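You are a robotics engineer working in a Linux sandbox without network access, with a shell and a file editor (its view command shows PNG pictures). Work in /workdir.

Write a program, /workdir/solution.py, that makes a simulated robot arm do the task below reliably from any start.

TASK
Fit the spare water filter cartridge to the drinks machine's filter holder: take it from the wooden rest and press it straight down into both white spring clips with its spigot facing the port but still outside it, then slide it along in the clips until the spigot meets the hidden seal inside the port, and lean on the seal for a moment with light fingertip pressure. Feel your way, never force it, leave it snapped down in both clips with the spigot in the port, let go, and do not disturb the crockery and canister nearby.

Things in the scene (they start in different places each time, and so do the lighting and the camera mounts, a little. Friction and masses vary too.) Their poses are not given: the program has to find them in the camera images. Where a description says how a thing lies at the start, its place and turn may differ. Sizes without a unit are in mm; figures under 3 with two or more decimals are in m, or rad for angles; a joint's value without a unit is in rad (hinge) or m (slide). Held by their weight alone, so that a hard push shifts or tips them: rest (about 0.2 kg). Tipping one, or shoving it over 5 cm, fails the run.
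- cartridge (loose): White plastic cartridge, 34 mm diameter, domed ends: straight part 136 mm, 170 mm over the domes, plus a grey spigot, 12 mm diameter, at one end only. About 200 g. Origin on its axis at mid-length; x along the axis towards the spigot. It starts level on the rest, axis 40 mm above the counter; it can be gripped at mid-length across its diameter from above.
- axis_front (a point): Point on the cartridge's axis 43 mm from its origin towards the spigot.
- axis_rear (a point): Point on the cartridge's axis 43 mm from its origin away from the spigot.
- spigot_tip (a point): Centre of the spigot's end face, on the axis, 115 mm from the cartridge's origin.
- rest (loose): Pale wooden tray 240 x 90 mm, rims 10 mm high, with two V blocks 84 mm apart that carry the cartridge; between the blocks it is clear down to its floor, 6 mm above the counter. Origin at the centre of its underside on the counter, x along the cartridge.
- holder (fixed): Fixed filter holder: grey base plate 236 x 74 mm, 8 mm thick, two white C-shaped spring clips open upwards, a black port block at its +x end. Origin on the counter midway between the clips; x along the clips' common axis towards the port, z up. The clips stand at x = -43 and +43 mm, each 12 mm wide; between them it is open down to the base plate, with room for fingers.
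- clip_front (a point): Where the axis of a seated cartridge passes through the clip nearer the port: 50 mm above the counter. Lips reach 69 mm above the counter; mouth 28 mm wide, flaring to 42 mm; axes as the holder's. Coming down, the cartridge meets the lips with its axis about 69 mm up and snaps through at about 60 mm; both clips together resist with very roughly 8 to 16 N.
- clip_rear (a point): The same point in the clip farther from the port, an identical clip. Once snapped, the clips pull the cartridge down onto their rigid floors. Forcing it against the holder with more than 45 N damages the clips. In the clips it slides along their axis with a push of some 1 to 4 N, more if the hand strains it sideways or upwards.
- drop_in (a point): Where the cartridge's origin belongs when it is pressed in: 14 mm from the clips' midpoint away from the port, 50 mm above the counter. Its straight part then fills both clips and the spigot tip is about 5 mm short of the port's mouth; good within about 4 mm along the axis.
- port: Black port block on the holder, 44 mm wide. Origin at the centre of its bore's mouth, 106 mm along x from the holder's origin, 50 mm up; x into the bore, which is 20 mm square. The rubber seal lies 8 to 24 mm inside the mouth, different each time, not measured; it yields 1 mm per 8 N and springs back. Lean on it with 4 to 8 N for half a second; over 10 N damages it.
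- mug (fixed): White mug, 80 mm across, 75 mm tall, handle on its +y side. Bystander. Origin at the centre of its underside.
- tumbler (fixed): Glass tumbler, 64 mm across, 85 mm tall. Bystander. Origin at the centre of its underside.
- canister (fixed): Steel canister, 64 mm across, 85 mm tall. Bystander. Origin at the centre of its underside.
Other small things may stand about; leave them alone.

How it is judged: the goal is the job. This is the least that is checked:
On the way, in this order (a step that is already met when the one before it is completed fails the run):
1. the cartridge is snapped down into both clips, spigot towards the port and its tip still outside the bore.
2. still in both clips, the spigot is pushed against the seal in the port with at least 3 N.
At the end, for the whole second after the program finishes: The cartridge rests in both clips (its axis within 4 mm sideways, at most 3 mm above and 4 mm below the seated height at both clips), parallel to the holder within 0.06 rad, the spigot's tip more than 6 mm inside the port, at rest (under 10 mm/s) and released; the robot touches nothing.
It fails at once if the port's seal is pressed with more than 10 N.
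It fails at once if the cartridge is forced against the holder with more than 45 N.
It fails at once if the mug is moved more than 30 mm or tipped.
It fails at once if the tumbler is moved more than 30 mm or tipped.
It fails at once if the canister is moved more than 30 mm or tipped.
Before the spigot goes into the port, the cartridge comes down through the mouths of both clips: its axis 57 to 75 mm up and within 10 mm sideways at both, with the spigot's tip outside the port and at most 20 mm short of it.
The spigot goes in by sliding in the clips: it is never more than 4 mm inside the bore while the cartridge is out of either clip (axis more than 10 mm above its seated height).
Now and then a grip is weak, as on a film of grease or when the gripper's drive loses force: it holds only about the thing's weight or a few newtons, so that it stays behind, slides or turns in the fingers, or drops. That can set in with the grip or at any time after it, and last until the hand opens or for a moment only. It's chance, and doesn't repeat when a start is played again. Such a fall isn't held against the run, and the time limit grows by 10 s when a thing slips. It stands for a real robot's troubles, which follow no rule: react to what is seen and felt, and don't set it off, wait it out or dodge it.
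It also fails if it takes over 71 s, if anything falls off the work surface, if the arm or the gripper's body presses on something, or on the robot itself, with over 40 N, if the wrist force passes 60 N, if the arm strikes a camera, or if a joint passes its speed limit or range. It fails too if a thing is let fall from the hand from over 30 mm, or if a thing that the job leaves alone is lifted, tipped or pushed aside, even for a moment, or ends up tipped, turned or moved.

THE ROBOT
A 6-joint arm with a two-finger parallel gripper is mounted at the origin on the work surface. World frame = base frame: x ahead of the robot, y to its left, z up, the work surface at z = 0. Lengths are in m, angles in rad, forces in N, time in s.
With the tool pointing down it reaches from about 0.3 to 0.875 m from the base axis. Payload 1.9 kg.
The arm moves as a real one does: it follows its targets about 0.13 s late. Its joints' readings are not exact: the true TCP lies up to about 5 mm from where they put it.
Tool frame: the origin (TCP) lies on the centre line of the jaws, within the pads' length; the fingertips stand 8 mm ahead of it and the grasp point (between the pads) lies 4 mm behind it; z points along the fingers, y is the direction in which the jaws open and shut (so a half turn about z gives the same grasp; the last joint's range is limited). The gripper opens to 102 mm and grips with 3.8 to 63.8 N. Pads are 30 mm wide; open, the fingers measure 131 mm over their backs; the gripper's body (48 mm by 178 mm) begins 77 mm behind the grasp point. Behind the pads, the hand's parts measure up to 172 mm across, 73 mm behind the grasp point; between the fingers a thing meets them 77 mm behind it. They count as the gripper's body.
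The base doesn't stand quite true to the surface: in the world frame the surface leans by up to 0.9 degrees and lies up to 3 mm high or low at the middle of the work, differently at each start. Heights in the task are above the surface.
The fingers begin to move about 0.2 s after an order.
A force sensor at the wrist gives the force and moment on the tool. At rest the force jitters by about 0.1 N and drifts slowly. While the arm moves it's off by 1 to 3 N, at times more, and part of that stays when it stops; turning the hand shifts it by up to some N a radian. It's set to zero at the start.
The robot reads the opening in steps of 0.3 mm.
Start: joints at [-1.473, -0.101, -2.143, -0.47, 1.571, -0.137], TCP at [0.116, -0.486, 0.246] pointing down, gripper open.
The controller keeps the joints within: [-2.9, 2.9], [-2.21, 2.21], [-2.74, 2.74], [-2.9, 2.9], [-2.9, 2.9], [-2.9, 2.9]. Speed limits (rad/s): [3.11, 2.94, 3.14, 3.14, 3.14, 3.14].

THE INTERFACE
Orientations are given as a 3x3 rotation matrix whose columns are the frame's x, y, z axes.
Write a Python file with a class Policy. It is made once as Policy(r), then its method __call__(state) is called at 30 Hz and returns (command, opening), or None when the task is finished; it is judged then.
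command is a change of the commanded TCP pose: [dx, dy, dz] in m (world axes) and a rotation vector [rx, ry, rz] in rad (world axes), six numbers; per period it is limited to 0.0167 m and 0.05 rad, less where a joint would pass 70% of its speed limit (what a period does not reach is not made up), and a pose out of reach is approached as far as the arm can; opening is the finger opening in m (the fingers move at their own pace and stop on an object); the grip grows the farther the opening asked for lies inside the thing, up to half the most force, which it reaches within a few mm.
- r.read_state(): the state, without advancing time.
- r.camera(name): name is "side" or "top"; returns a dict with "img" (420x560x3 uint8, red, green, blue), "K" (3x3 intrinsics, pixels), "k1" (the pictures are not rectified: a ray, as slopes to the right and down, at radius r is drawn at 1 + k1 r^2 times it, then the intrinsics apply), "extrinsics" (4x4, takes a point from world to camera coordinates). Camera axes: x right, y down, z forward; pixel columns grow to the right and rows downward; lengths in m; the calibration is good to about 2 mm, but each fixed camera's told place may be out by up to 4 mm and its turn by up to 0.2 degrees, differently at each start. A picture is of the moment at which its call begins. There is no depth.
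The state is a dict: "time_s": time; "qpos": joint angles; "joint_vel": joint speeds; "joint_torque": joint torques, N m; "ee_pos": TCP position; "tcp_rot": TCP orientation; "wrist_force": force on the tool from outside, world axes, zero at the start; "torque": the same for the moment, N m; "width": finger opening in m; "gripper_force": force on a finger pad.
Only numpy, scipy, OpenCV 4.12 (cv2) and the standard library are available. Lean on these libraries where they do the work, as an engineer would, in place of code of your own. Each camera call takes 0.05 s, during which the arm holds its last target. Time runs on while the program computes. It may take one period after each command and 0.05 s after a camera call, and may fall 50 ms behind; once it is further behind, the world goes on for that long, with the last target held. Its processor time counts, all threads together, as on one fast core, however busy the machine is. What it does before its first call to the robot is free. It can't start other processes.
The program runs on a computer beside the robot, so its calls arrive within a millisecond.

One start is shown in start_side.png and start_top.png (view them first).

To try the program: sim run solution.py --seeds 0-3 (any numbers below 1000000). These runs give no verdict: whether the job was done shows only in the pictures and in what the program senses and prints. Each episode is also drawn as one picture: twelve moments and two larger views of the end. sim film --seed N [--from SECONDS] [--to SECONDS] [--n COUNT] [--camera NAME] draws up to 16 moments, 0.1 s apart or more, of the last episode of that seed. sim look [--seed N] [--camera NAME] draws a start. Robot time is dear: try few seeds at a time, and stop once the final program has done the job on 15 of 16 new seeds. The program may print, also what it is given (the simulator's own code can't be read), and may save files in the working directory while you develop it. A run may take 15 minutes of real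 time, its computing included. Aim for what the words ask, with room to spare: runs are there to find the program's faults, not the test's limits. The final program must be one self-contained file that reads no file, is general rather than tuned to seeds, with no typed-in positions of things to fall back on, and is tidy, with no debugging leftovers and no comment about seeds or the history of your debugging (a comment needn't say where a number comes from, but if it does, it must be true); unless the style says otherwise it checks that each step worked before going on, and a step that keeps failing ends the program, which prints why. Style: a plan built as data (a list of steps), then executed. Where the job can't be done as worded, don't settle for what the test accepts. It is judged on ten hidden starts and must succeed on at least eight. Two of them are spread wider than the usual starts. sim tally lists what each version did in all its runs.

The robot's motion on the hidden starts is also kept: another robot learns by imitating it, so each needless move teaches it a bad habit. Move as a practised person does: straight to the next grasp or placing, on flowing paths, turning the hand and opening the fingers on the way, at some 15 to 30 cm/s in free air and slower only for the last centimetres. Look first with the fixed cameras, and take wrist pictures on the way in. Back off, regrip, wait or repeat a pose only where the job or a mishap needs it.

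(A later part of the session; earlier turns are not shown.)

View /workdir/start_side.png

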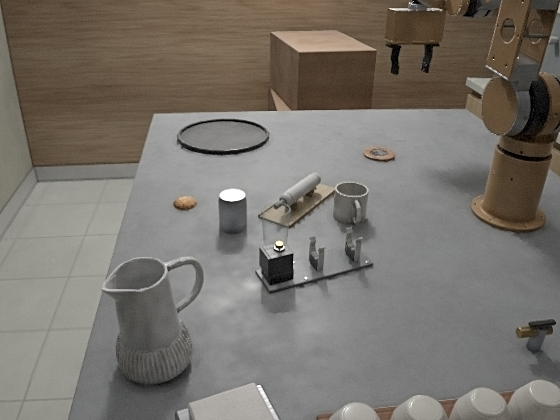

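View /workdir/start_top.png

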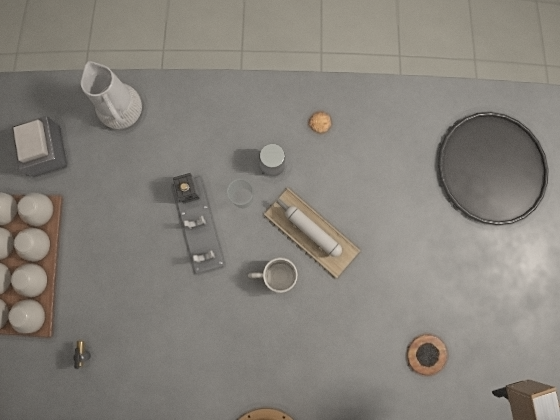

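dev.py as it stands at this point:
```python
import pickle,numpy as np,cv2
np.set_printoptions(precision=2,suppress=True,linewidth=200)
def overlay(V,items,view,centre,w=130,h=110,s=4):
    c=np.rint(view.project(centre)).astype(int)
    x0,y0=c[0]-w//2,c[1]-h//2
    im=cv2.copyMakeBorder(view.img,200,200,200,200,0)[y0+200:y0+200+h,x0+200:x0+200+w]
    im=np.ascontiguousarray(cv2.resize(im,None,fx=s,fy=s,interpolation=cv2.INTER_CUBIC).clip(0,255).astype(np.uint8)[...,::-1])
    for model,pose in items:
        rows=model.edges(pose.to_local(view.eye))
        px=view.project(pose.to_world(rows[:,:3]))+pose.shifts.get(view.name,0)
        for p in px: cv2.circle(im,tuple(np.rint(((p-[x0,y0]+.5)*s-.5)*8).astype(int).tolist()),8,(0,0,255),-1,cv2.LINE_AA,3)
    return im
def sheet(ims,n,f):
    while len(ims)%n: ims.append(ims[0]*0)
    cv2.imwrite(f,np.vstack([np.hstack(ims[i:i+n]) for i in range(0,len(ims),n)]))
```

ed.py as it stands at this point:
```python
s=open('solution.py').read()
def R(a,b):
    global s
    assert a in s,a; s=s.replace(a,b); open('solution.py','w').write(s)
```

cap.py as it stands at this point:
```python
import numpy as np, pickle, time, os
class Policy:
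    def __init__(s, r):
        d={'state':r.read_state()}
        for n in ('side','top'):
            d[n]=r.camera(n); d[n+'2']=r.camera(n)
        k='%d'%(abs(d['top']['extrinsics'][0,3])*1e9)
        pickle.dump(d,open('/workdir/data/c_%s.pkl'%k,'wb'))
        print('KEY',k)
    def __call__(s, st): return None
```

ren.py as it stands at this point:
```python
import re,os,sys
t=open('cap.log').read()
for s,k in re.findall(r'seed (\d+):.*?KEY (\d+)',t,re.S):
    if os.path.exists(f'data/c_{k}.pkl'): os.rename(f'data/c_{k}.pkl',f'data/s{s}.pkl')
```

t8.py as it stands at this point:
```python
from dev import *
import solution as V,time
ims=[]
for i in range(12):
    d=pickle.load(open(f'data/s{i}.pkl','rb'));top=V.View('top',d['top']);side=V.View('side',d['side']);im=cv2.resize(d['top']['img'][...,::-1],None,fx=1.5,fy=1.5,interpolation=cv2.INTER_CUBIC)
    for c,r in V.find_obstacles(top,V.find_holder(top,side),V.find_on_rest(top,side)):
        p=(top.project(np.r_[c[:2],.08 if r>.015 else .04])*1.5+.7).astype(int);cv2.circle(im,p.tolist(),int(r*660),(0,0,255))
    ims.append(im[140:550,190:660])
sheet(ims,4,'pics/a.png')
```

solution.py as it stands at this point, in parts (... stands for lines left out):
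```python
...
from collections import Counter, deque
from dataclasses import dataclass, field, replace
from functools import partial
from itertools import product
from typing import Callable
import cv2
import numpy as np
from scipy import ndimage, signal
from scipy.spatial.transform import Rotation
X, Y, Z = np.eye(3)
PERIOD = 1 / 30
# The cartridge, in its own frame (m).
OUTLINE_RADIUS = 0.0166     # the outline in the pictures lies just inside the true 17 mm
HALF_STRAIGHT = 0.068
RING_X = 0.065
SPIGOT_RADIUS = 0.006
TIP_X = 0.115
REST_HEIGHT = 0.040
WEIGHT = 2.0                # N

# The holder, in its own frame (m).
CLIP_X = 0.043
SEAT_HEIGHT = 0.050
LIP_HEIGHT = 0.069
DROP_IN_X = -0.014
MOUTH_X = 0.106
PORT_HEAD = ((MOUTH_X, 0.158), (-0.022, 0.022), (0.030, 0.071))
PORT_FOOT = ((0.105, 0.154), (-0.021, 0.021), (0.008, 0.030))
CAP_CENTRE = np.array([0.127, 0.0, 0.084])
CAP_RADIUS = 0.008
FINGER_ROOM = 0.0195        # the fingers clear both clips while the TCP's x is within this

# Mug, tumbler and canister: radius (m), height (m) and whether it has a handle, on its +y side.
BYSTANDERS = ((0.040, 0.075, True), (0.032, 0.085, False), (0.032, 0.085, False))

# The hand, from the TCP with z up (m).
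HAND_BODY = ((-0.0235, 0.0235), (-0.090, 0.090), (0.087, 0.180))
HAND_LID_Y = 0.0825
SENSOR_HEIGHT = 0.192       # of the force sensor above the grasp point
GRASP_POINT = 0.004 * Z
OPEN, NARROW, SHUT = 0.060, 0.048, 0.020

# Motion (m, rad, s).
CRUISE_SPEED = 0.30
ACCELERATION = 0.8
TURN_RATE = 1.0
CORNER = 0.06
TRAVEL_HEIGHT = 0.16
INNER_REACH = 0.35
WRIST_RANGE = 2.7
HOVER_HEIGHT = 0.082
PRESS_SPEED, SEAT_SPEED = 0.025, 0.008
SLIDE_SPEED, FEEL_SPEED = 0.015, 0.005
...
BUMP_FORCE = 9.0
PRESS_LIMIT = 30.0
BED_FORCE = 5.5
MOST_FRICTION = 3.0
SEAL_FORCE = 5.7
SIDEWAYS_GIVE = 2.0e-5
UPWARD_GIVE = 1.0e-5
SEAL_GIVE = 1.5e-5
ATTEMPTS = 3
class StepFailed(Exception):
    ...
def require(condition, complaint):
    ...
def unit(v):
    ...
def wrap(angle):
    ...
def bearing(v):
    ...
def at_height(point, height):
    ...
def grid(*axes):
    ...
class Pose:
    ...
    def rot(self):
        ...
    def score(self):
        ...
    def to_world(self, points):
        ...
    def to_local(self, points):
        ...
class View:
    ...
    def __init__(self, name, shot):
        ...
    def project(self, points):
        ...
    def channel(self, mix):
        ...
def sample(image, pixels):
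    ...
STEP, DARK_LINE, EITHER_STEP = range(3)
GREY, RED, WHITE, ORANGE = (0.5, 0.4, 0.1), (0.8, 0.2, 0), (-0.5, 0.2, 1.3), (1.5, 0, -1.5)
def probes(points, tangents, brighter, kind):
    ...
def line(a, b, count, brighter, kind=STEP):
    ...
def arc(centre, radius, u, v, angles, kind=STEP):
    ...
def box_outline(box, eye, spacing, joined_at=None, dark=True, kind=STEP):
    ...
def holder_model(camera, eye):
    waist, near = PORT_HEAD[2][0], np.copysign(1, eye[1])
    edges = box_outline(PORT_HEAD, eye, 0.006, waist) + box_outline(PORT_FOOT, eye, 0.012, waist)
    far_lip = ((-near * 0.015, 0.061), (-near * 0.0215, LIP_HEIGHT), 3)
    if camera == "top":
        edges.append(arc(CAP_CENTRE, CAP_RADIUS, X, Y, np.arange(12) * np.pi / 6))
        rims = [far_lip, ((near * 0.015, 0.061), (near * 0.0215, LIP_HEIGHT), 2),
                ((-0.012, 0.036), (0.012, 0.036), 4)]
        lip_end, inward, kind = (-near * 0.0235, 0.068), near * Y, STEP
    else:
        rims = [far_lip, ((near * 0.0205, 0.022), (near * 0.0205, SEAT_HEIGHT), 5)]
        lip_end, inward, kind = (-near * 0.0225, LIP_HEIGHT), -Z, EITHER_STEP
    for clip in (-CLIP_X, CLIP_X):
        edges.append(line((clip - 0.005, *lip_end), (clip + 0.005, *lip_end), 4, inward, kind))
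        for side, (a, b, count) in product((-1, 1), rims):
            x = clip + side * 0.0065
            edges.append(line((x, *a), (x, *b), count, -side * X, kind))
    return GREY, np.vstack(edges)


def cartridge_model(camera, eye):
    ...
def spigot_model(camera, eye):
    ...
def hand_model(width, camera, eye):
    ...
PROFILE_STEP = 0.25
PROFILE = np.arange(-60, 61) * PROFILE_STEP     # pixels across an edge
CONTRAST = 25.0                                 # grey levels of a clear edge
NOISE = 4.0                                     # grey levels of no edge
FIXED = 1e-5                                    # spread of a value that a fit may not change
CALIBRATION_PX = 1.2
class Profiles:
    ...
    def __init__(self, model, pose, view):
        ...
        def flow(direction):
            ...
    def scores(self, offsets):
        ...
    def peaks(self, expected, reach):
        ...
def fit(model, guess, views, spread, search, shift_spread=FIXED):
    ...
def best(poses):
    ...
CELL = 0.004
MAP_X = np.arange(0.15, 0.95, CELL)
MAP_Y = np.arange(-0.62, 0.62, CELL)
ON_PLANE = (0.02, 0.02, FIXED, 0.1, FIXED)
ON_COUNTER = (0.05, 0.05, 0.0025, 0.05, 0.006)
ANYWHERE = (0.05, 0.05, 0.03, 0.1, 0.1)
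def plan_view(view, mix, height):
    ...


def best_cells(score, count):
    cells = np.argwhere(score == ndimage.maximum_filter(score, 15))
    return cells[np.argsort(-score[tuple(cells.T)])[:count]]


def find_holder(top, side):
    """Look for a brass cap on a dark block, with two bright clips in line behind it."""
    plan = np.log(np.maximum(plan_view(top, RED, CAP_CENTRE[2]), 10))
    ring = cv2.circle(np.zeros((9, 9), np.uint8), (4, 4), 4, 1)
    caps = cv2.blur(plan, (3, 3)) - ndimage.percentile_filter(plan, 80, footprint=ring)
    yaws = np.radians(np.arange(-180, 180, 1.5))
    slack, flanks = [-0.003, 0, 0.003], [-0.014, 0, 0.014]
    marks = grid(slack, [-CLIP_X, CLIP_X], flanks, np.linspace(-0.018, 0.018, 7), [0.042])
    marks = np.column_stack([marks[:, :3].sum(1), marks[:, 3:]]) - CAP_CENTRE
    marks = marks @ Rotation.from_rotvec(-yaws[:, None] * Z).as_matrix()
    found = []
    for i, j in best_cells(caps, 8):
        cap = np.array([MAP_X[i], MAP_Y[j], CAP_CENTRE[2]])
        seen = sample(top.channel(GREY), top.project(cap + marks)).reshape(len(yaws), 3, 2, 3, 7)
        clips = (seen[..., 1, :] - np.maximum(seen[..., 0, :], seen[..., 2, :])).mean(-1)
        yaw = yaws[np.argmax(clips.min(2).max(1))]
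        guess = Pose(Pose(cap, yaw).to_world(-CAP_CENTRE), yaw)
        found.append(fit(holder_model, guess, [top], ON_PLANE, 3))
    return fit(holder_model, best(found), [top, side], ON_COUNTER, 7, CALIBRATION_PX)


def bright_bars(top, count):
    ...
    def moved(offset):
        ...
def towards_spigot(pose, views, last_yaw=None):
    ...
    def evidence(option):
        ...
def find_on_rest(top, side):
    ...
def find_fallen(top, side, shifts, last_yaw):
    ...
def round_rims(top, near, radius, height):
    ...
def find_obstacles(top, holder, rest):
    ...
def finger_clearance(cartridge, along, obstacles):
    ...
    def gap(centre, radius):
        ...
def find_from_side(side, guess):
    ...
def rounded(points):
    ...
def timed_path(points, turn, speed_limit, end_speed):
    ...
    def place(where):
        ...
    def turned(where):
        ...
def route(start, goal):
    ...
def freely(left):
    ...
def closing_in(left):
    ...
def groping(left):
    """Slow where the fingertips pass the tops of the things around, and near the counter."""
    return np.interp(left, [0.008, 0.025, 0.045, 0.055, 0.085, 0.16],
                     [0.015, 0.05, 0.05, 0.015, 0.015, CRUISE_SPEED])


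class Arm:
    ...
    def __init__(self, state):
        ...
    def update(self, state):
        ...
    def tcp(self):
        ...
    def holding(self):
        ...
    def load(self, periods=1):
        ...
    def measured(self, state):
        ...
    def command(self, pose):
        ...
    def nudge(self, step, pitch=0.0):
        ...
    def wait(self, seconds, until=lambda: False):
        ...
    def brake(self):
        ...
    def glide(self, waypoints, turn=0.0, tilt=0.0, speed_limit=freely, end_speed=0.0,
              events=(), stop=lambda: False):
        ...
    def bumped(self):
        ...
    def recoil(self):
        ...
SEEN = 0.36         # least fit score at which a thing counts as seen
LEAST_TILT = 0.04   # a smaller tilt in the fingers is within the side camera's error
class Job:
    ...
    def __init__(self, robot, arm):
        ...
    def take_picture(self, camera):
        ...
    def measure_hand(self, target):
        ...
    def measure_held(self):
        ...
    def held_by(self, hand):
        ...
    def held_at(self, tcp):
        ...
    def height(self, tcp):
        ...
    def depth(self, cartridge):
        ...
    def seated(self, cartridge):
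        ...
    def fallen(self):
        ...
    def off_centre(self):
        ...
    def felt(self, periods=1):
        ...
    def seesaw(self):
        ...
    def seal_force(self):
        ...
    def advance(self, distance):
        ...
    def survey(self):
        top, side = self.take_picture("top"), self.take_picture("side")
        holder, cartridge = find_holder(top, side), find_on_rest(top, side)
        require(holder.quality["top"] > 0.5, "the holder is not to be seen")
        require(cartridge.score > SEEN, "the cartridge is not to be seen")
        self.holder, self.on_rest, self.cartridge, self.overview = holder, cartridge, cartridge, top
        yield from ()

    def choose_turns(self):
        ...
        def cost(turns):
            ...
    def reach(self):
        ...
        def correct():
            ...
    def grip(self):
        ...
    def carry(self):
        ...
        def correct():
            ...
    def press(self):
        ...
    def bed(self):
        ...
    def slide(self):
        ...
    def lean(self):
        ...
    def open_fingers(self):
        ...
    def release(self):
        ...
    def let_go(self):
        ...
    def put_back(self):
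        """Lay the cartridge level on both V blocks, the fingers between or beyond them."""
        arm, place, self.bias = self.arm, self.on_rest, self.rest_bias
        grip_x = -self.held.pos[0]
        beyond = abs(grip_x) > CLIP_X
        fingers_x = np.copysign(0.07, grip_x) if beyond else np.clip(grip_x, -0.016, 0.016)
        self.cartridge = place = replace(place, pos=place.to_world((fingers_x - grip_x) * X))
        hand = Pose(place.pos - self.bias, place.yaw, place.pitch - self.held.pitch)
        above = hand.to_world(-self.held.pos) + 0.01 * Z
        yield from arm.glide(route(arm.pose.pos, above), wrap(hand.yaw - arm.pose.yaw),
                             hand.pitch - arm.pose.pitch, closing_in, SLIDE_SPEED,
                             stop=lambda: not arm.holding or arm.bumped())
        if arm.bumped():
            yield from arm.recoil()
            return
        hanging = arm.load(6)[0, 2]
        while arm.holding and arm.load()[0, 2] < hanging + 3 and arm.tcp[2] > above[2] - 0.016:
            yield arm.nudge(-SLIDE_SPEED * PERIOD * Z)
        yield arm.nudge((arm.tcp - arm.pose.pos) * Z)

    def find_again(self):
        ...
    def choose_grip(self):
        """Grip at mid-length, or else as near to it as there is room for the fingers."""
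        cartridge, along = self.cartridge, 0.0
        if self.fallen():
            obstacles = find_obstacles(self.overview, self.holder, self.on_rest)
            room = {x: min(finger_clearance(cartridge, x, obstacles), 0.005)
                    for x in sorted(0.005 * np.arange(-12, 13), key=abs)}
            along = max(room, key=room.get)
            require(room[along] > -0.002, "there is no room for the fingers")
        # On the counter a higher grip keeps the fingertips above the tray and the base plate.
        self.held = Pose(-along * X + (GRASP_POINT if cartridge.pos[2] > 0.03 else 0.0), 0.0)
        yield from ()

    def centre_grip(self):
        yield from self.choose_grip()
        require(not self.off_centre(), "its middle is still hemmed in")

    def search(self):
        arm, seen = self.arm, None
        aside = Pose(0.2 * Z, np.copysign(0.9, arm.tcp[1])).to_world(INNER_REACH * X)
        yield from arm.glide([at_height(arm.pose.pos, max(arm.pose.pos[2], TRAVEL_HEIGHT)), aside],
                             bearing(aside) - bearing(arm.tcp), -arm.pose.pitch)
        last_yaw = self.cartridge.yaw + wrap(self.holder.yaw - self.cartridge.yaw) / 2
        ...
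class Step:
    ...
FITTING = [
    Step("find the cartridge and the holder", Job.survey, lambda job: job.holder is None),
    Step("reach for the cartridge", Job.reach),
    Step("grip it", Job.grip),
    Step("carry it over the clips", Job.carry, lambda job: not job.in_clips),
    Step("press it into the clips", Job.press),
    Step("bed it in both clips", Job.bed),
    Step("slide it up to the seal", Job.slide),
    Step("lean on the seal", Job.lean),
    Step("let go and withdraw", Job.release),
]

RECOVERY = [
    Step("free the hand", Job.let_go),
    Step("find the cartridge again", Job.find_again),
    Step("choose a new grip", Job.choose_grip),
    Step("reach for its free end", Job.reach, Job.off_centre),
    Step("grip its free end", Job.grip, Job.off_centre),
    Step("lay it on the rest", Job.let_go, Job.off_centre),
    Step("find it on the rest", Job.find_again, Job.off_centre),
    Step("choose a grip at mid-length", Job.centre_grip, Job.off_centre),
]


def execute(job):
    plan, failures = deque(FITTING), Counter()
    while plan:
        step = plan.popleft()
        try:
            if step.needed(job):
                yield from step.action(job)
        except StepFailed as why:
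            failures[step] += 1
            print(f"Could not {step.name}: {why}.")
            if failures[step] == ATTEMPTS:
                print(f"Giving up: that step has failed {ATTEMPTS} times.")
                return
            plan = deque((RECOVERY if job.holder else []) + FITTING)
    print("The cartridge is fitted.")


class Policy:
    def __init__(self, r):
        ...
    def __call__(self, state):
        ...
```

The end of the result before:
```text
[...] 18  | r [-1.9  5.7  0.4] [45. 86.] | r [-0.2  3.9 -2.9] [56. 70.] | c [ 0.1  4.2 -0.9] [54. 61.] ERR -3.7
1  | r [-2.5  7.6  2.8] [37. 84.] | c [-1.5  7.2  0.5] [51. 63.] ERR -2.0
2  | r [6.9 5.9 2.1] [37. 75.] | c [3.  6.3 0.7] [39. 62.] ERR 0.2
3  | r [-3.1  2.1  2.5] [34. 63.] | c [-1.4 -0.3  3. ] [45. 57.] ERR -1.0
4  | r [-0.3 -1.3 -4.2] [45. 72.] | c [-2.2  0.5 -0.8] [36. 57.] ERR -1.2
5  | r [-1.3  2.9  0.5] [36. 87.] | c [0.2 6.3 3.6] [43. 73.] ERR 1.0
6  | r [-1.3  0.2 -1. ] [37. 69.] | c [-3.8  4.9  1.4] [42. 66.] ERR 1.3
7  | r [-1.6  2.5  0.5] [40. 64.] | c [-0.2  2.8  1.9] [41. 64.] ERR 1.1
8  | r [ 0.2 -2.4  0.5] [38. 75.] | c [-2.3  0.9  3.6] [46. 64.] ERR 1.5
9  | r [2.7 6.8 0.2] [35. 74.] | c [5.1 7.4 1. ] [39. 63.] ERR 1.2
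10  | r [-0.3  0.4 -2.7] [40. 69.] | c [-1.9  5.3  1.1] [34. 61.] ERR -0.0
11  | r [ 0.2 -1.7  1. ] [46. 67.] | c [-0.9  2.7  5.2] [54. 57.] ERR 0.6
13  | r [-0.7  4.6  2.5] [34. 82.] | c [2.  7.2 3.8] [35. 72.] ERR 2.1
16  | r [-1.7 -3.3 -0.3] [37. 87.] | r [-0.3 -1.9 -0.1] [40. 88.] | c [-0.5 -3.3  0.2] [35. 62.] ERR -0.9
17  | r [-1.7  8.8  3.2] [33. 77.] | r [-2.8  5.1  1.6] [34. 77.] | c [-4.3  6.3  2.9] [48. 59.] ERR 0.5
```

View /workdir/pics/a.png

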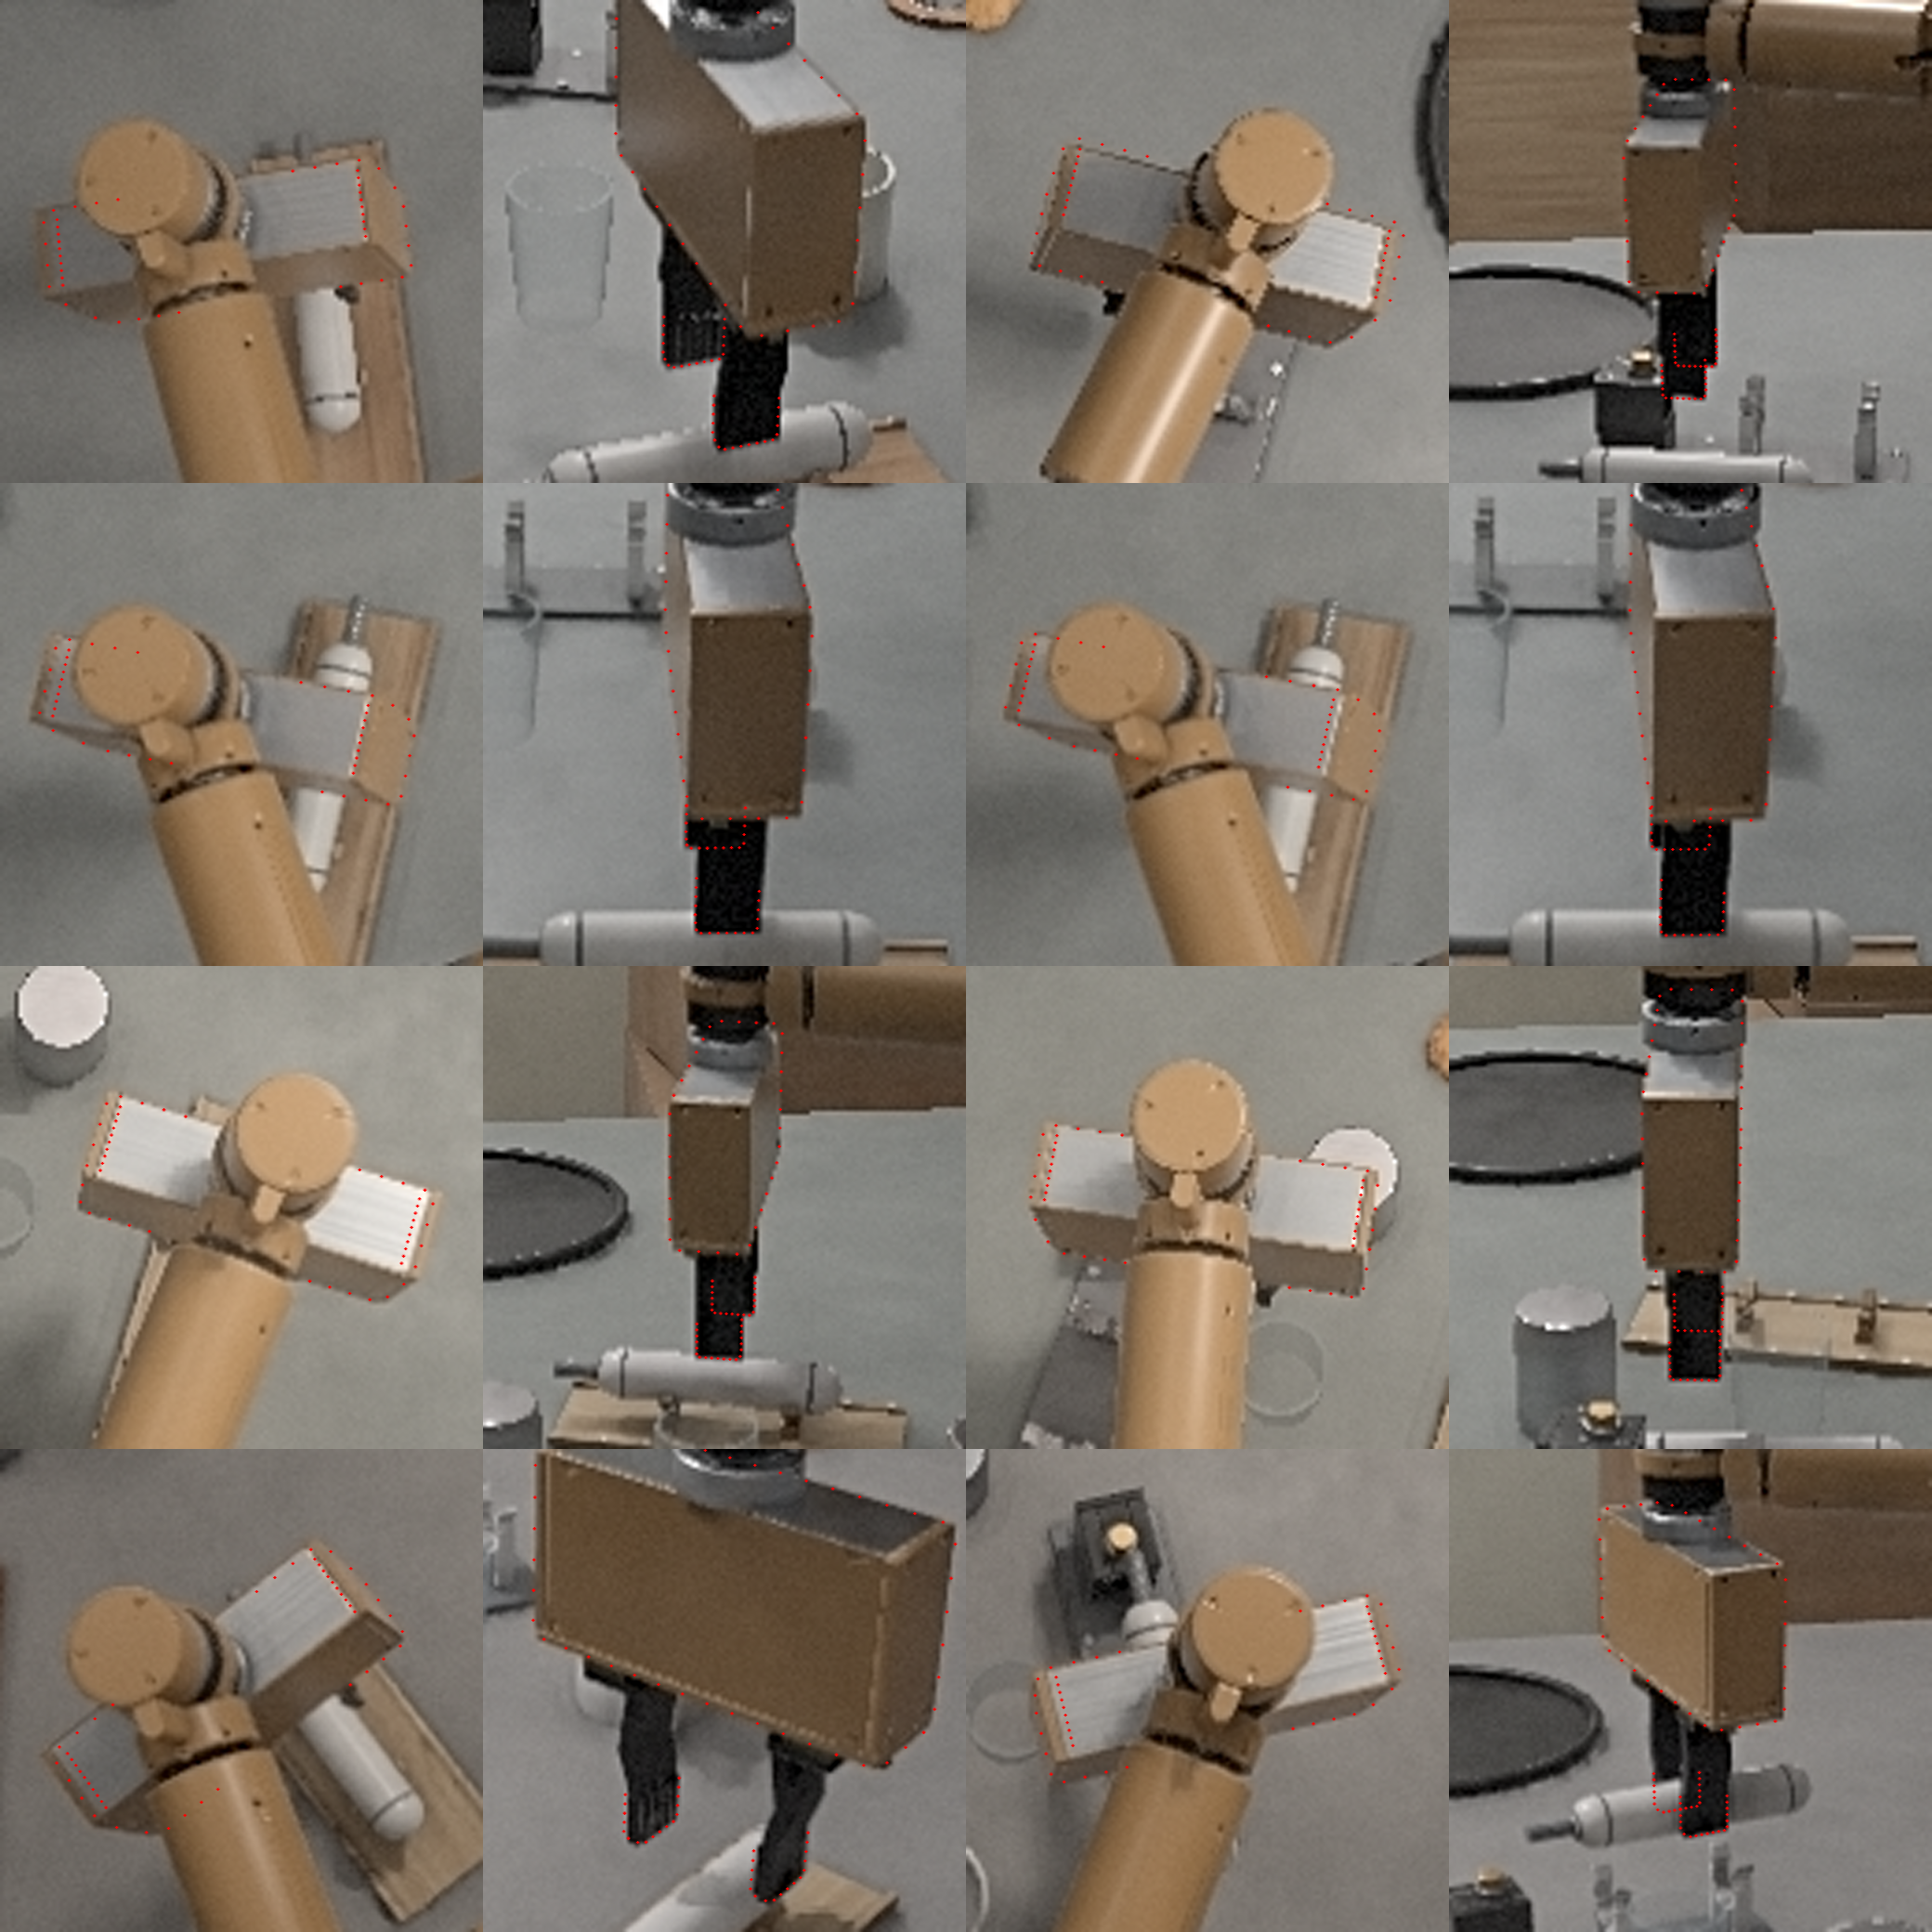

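```bash
cd /workdir; cat > t10.py <<'E'
from dev import *
import solution as V
cv2.setNumThreads(1)
class Rb:
    def __init__(s,sh): s.sh=sh;s.i=0
    def read_state(s): return s.sh[s.i][2]
    def camera(s,n): s.i+=1; return s.sh[s.i-1][3]
last={};_f=V.fit
def fit(m,g,vs,*a,**k):
    p=_f(m,g,vs,*a,**k);last.update(a=(m,g,vs,*a));return p
V.fit=fit;S=[]
for sd in range(1,20):
    L=pickle.load(open(f'data/run{sd}.pkl','rb'));sh=L['shots'];r=Rb(sh);j=V.Job(r,V.Arm(sh[0][2]));list(j.survey())
    print(sd,*[x for p in(j.holder,j.cartridge) for x in((p.pos*1e3).round(1),p.shifts['top'],p.shifts['side'],np.array([*p.quality.values()]),'|')])
    end=[np.array(t[-3:])/1e3 for t in L['ticks'] if t[0]=='lean']
    for i,(step,n,st,c) in enumerate(sh):
        if n!='side' or step not in('reach','carry'):continue
        j.arm=V.Arm(st);r.i=i-1;j.take_picture('top');j.measure_hand(j.holder if step=='carry' else j.cartridge)
        if sd==19: print(j.bias*1e3,st['ee_pos'],sh[i-1][2]['ee_pos'],st['time_s'],sh[i-1][2]['time_s'])
        S.append((last['a'],(j.holder,end[0]) if step=='carry' and end else None))
G=dict(bx=.0235,by=.09,z0=.087,z1=.18,yi=.0825)
def ev():
    V.HAND_BODY=((-G['bx'],G['bx']),(-G['by'],G['by']),(G['z0'],G['z1']));V.HAND_LID_Y=G['yi'];q=[];e=[]
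    for a,t in S:
        p=_f(*a);q.append(p.score)
        if t:e.append(t[0].to_local(t[1]+p.pos-a[1].pos)[1]*1e3)
    return np.mean(q)*100,np.sqrt(np.mean(np.square(e)))
ds=np.array([-2,-1,0,1,2,3])*1e-3
for k in ['yi','by','z1','z0','bx','yi','by']:
    b=G[k];r=[]
    for d in ds: G[k]=b+d;r.append(ev())
    r=np.array(r);G[k]=b+ds[np.argmax(r[:,0])];print(k,round(G[k]*1e3,1),*r.T)
E
python3 t10.py; sim film --seed 19 --from 9 --to 13 --n 2 --camera top
```

```text
1 [ 475.5 -163.7   -0.5] [-0.67  0.72] [-0.94 -0.43] [0.79 0.91] | [490.4 332.5  40. ] [-1.57  1.17] [-1.1  -0.85] [0.78 0.8 ] |
2 [606.  164.1  -1.1] [ 0.13 -0.14] [-0.07  0.89] [0.78 0.87] | [ 499.8 -281.6   36. ] [-0.1   0.26] [0.16 1.52] [0.89 0.79] |
3 [ 456.7 -162.8   -2.2] [-0.41 -0.36] [0.24 0.34] [0.83 0.82] | [434.  231.3  37.2] [-0.38 -0.59] [0.61 0.4 ] [0.79 0.86] |
4 [550.8 297.9  -1. ] [0.25 0.65] [-0.56  0.51] [0.9  0.64] | [ 550.9 -270.4   39. ] [-0.36  1.1 ] [-0.94  0.02] [0.95 0.69] |
5 [ 489.3 -243.3   -2.8] [-0.11  0.68] [-0.65  1.01] [0.84 0.77] | [591.  130.   38.9] [-0.88  0.29] [ 0.11 -0.37] [0.89 0.8 ] |
6 [518.8 253.7   1.3] [0.66 0.62] [-0.22 -0.29] [0.83 0.69] | [ 587.7 -167.1   39.7] [-0.05  0.05] [ 0.29 -0.52] [0.83 0.69] |
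7 [512.4 -87.7  -0.5] [-0.44  0.63] [-0.75  0.25] [0.9  0.82] | [526.1  94.9  40. ] [-0.6   0.65] [-0.56 -0.68] [0.89 0.74] |
8 [472.4 183.5   0.1] [-0.58 -0.47] [ 0.29 -0.31] [0.77 0.64] | [ 535.4 -290.8   40.3] [-0.43 -0.14] [ 0.44 -1.05] [0.77 0.69] |
9 [ 567.8 -142.5   -3. ] [ 0.2  -0.33] [0.02 1.87] [0.8  0.73] | [532.9  80.7  36. ] [-0.24 -0.38] [0.32 1.03] [0.85 0.76] |
10 [547.5 271.4   0.9] [ 1.43 -0.36] [0.39 0.2 ] [0.83 0.74] | [ 550.5 -170.2   37.2] [-0.02  0.02] [0.29 0.18] [0.88 0.75] |
11 [540.1 109.6  -0.9] [0.01 2.02] [-1.91  0.41] [0.82 0.45] | [ 507.6 -276.8   38. ] [-0.55  1.65] [-1.47 -0.2 ] [0.91 0.65] |
12 [ 484.5 -182.9    0.7] [-0.14  0.6 ] [-0.85 -0.39] [0.85 0.69] | [505.6 286.   38.4] [-0.94  0.01] [ 0.11 -0.43] [0.92 0.68] |
13 [ 512.6 -273.9    0. ] [-0.13 -0.58] [0.55 0.05] [0.69 0.76] | [622.7  98.6  39.8] [-1.13 -0.83] [ 0.96 -0.42] [0.86 0.82] |
14 [ 550.7 -129.1    1. ] [-0.4   0.78] [-0.8 -0.2] [0.89 0.55] | [488.  293.2  39. ] [-0.65  1.31] [-1.04 -0.14] [0.87 0.68] |
15 [554.9 133.5  -0.9] [ 0.13 -0.5 ] [0.38 0.71] [0.85 0.55] | [ 531.6 -142.3   36.5] [-0.22 -0.22] [0.71 0.58] [0.88 0.75] |
16 [ 469.6 -117.7    1.1] [-0.78  1.06] [-1.27 -0.45] [0.83 0.69] | [488.4 246.9  39.9] [-0.36  0.99] [-0.78 -1.05] [0.91 0.68] |
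17 [608.5  88.4   2.4] [-1.2   1.13] [-1.37 -1.18] [0.83 0.8 ] | [ 582.8 -207.1   38.7] [-1.39  1.15] [-1.27 -1.45] [0.85 0.75] |
18 [ 516.2 -267.1   -0.6] [ 0.26 -0.02] [-0.21  0.83] [0.79 0.54] | [525.8 234.1  38.8] [-0.2  -0.32] [0.17 0.05] [0.94 0.78] |
19 [ 479.  -258.1   -4.9] [0.98 0.43] [-0.62  3.86] [0.81 0.62] | [554.6 251.8  40.5] [-1.74  0.63] [-0.61 -1.14] [0.92 0.67] |
[-0.01  0.3   1.06] [0.55 0.25 0.09] [0.55 0.25 0.11] 3.8167 3.7
[3.35 4.49 0.08] [ 0.57 -0.23  0.1 ] [ 0.57 -0.23  0.11] 12.45 12.2667
yi 84.5 [51.63 52.93 54.85 56.1  56.44 55.35] [2.82 2.32 1.52 0.8  0.91 1.59]
by 92.0 [54.65 55.54 56.44 57.18 57.23 56.9 ] [0.92 0.91 0.91 0.93 0.95 0.9 ]
z1 181.0 [56.93 57.05 57.23 57.33 57.31 57.09] [0.97 0.94 0.95 0.97 1.   1.04]
z0 87.0 [56.78 57.2  57.33 57.3  57.19 56.79] [0.97 0.97 0.97 0.96 0.96 0.97]
bx 23.5 [55.43 56.81 57.33 57.   55.69 53.91] [0.94 0.95 0.97 0.98 0.97 0.96]
yi 84.5 [55.83 57.15 57.33 56.04 53.27 51.05] [1.15 0.82 0.97 1.39 1.77 2.45]
by 92.0 [56.67 57.33 57.33 56.92 55.67 54.47] [0.96 0.97 0.97 0.92 0.95 0.91]
picture: /workdir/pics/part_0_19.png
```

```bash
cd /workdir; python3 - <<'E'
from ed import R
R('(-0.090, 0.090), (0.087, 0.180))','(-0.0915, 0.0915), (0.087, 0.181))     # as outlined in pictures');R('HAND_LID_Y = 0.0825','HAND_LID_Y = 0.084')
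R('''        rims = [far_lip, ((near * 0.0205''','''        edges += [line((-0.07, near * 0.037, z), (0.155, near * 0.037, z), 12, brighter)
                  for z, brighter in ((0.008, Z), (0.0, -Z))]       # the base plate's dark side
        rims = [far_lip, ((near * 0.0205''')
R('def find_holder(top, side):','def find_holder(top, side, shifts):')
R('''    return fit(holder_model, best(found), [top, side], ON_COUNTER, 7, CALIBRATION_PX)''','''    rough = fit(holder_model, replace(best(found), shifts=shifts), [top], ON_PLANE, 4)
    return fit(holder_model, rough, [top, side], ON_COUNTER, 3.5, CALIBRATION_PX / 2)''')
R('''        holder, cartridge = find_holder(top, side), find_on_rest(top, side)
''','''        cartridge = find_on_rest(top, side)
        holder = find_holder(top, side, cartridge.shifts)
''')
R('''            require(room[along] > -0.002, "there is no room for the fingers")
''','''            require(room[along] > -0.002, "there is no room for the fingers")
        elif np.linalg.norm(cartridge.pos - self.on_rest.pos) < 0.05:
            x = self.on_rest.to_local(cartridge.pos)[0]
            along = np.clip(x, -REST_ROOM, REST_ROOM) - x
''')
R('np.clip(grip_x, -0.016, 0.016)','np.clip(grip_x, -REST_ROOM, REST_ROOM)')
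R('WEIGHT = 2.0 ','REST_ROOM = 0.016           # the fingers clear the V blocks this far from their midpoint\nWEIGHT = 2.0 ')
R('''    def centre_grip(self):
        yield from self.choose_grip()
        require(not self.off_centre(), "its middle is still hemmed in")

''','')
import ed
s=ed.s;R(s[s.index('RECOVERY = ['):s.index('def execute')],'''RELAYING = [
    Step("reach for its free part", Job.reach, Job.off_centre),
    Step("grip its free part", Job.grip, Job.off_centre),
    Step("lay it on the rest", Job.let_go, Job.off_centre),
    Step("find it on the rest", Job.find_again, Job.off_centre),
    Step("choose a grip nearer its middle", Job.choose_grip, Job.off_centre),
]

# A grip far from mid-length takes two layings to bring the middle between the V blocks.
RECOVERY = [
    Step("free the hand", Job.let_go),
    Step("find the cartridge again", Job.find_again),
    Step("choose a new grip", Job.choose_grip),
    *RELAYING,
    *RELAYING,
]


''')
R('''    return np.interp(left, [0.008, 0.025, 0.045,''','''    return np.interp(left, [0.01, 0.03, 0.045,''')
R('''        self.held = Pose(-along * X + (GRASP_POINT if cartridge.pos[2] > 0.03 else 0.0), 0.0)''','''        self.held = Pose(-along * X + (GRASP_POINT if cartridge.pos[2] > 0.03 else -0.002 * Z), 0.0)''')
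E
sim run cap.py --seeds 20-49 > cap.log; python3 ren.py; cat > t11.py <<'E'
from dev import *
import solution as V,os
from dataclasses import replace
class M:
    def __init__(s,m,n): s.edges=lambda eye:m(n,eye)[1]
ims=[]
for i in range(50):
    if os.path.exists(f'data/s{i}.pkl'): d=pickle.load(open(f'data/s{i}.pkl','rb'))
    else: d={s[1]:s[3] for s in pickle.load(open(f'data/run{i}.pkl','rb'))['shots'][:2]}
    vs=top,side=V.View('top',d['top']),V.View('side',d['side']);c=V.find_on_rest(top,side);h=V.find_holder(top,side,c.shifts)
    e=[sum(V.Profiles(V.spigot_model,o,v).peaks(np.zeros(1),.5)[1].mean() for v in vs) for o in(c,replace(c,yaw=c.yaw+np.pi))]
    print(i,'c',(c.pos*1e3).round(),'%.0f'%np.degrees(c.yaw),np.array([*c.quality.values()]),'ev %.2f'%(e[0]-e[1]),'h',(h.pos*1e3).round(),'%.0f'%np.degrees(h.yaw),np.array([*h.quality.values()]),(h.shifts['side']-c.shifts['side']).round(1))
    ims.append((h.quality['side']-(i==19),overlay(V,[(M(V.holder_model,'side'),h)],side,h.to_world([.05,0,.04]),150,90,3)))
sheet([m for _,m in sorted(ims,key=lambda t:t[0])[:12]],4,'pics/a.png')
E
python3 t11.py
```

View /workdir/pics/a.png

```text
0 c [ 521. -118.   39.] 20 [0.94 0.77] ev 0.60 h [544. 181.   2.] -19 [0.86 0.86] [0.2 0. ]
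1 c [490. 332.  40.] 8 [0.78 0.8 ] ev 1.01 h [ 476. -166.   -2.] 18 [0.8  0.84] [0.4 0.3]
2 c [ 500. -282.   36.] -56 [0.89 0.79] ev 0.25 h [606. 164.   0.] -17 [0.78 0.86] [0.1 0.1]
3 c [434. 231.  37.] -20 [0.78 0.86] ev 0.39 h [ 457. -163.   -2.] 3 [0.83 0.75] [-0.3  0. ]
4 c [ 551. -270.   39.] -28 [0.95 0.69] ev 0.95 h [551. 297.  -1.] -16 [0.89 0.68] [0.4 0.3]
5 c [591. 130.  39.] -45 [0.89 0.8 ] ev 0.63 h [ 490. -245.   -5.] -9 [0.83 0.74] [-0.5  0.8]
6 c [ 588. -167.   40.] -18 [0.83 0.69] ev 0.58 h [519. 253.   0.] -5 [0.83 0.74] [-0.3  0. ]
7 c [526.  95.  40.] -2 [0.89 0.74] ev 0.63 h [513. -88.  -2.] -11 [0.89 0.82] [-0.1  0.4]
8 c [ 535. -291.   40.] -27 [0.77 0.69] ev 0.81 h [473. 184.  -1.] 12 [0.78 0.68] [0.1 0.1]
9 c [533.  81.  36.] 3 [0.86 0.76] ev 0.93 h [ 568. -143.   -4.] 11 [0.79 0.73] [-0.2  0.7]
10 c [ 550. -170.   37.] 10 [0.87 0.76] ev 0.63 h [548. 270.   0.] -14 [0.83 0.77] [0.3 0.2]
11 c [ 508. -277.   38.] -19 [0.91 0.65] ev 0.62 h [540. 109.  -2.] -19 [0.82 0.56] [-0.3  0.3]
12 c [506. 286.  38.] -10 [0.92 0.68] ev 0.75 h [ 485. -185.    1.] -13 [0.85 0.71] [-0.8 -0.1]
13 c [623.  99.  40.] -33 [0.86 0.82] ev 0.26 h [ 513. -276.   -1.] -10 [0.79 0.74] [-0.3  0.3]
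14 c [488. 293.  39.] 40 [0.87 0.68] ev 1.16 h [ 551. -130.    1.] 15 [0.89 0.63] [0.4 0. ]
15 c [ 532. -142.   37.] -17 [0.88 0.75] ev 0.30 h [556. 133.  -1.] -18 [0.84 0.63] [0.  0.2]
16 c [488. 247.  40.] 41 [0.91 0.68] ev 0.97 h [ 470. -117.    0.] -6 [0.83 0.71] [-0.3  0. ]
17 c [ 583. -207.   39.] 15 [0.85 0.75] ev 0.87 h [609.  88.   1.] -5 [0.83 0.86] [-0.  -0.1]
18 c [526. 234.  39.] 25 [0.94 0.78] ev 1.03 h [ 516. -268.   -2.] -17 [0.79 0.6 ] [-0.3  0.5]
19 c [555. 252.  40.] 9 [0.92 0.67] ev 0.49 h [ 479. -264.   -3.] -18 [0.82 0.64] [0.1 0.6]
20 c [538. 132.  39.] 34 [0.93 0.77] ev 0.90 h [ 498. -161.    1.] 1 [0.83 0.75] [-0.1  0. ]
21 c [ 518. -117.   39.] -24 [0.83 0.72] ev 0.77 h [519. 237.  -2.] -16 [0.84 0.81] [0.1 0.3]
22 c [552.  85.  38.] 24 [0.83 0.73] ev 1.25 h [ 478. -248.   -1.] 6 [0.9  0.77] [-0.3  0.2]
23 c [ 588. -124.   40.] -17 [0.88 0.73] ev 0.50 h [581. 157.  -1.] -15 [0.9  0.61] [0.3 0.4]
24 c [528. 277.  42.] 153 [0.78 0.72] ev 0.04 h [ 498. -116.   -3.] -0 [0.79 0.74] [-0.2  0.5]
25 c [ 494. -233.   40.] 2 [0.68 0.74] ev 0.97 h [567.  69.  -3.] -5 [0.84 0.53] [-0.1  0.3]
26 c [ 518. -163.   37.] -24 [0.9  0.74] ev 0.67 h [527.  87.  -4.] 9 [0.83 0.75] [-0.   0.5]
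27 c [482. 163.  39.] -25 [0.88 0.81] ev 0.02 h [ 540. -283.   -3.] -7 [0.91 0.67] [-0.4  0.7]
28 c [ 471. -204.   40.] 47 [0.75 0.68] ev 1.23 h [512. 328.   0.] -18 [0.91 0.62] [-0.3 -0.1]
29 c [ 488. -274.   39.] -21 [0.9  0.82] ev 0.56 h [569. 252.  -7.] -10 [0.83 0.72] [-0.3  0.7]
30 c [ 535. -223.   39.] -47 [0.9  0.71] ev 0.68 h [538. 183.  -4.] 4 [0.77 0.57] [-0.3  0.5]
31 c [537. 147.  41.] -27 [0.92 0.73] ev 0.73 h [ 481. -112.   -1.] -1 [0.84 0.67] [-0.4  0.2]
32 c [518. 169.  41.] 14 [0.79 0.65] ev 0.42 h [483. -67.  -1.] -7 [0.78 0.81] [0.1 0.3]
33 c [516. 274.  38.] 27 [0.94 0.8 ] ev 1.01 h [ 593. -149.   -2.] -10 [0.81 0.73] [0.1 0.6]
34 c [ 560. -155.   39.] 28 [0.73 0.64] ev 1.05 h [498. 185.  -2.] 6 [0.79 0.58] [0.  0.3]
35 c [540. 105.  40.] 28 [0.88 0.68] ev 0.73 h [ 451. -274.   -3.] 18 [0.82 0.72] [0.1 0.4]
36 c [ 485. -208.   41.] 35 [0.84 0.68] ev 1.20 h [508. 215.  -0.] -3 [0.88 0.73] [0.1 0.1]
37 c [530. 165.  37.] -29 [0.88 0.84] ev 0.53 h [ 507. -312.    2.] 9 [0.68 0.69] [-0.2 -0.3]
38 c [ 568. -269.   40.] 7 [0.72 0.76] ev 0.93 h [525.  95.  -3.] 6 [0.84 0.5 ] [0.1 0.4]
39 c [505. 165.  40.] -14 [0.9  0.72] ev 0.52 h [ 552. -243.   -2.] -10 [0.52 0.52] [-0.1  0.4]
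40 c [599. 152.  38.] -23 [0.8 0.8] ev 0.29 h [ 526. -231.    1.] -18 [0.76 0.76] [ 0.2 -0.2]
41 c [ 521. -111.   42.] -3 [0.85 0.56] ev 0.53 h [546. 294.  -3.] 13 [0.85 0.51] [-0.1  0.3]
42 c [ 602. -116.   40.] 47 [0.74 0.68] ev 1.58 h [557. 159.   2.] 8 [0.77 0.54] [0.1 0. ]
43 c [ 492. -247.   40.] -33 [0.84 0.72] ev 0.64 h [600.  65.  -1.] 13 [0.83 0.8 ] [-0.4  0.2]
44 c [494. -63.  39.] 6 [0.8 0.7] ev 0.68 h [564.  87.  -3.] 19 [0.69 0.63] [-0.   0.5]
45 c [ 496. -118.   39.] -4 [0.86 0.65] ev 0.65 h [585. 124.  -1.] 12 [0.81 0.83] [-0.   0.4]
46 c [ 506. -158.   39.] 28 [0.82 0.5 ] ev 0.63 h [548.  95.  -3.] 5 [0.81 0.75] [-0.1  0.5]
47 c [ 555. -221.   37.] 41 [0.78 0.69] ev 0.99 h [584. 250.  -2.] -16 [0.83 0.87] [0.2 0.3]
48 c [534. -97.  38.] 28 [0.93 0.81] ev 0.72 h [484. 160.  -5.] 8 [0.83 0.79] [0.3 0.4]
49 c [ 520. -331.   36.] 26 [0.9 0.7] ev 0.82 h [467. 120.   1.] 5 [0.85 0.79] [ 0.1 -0.1]
```

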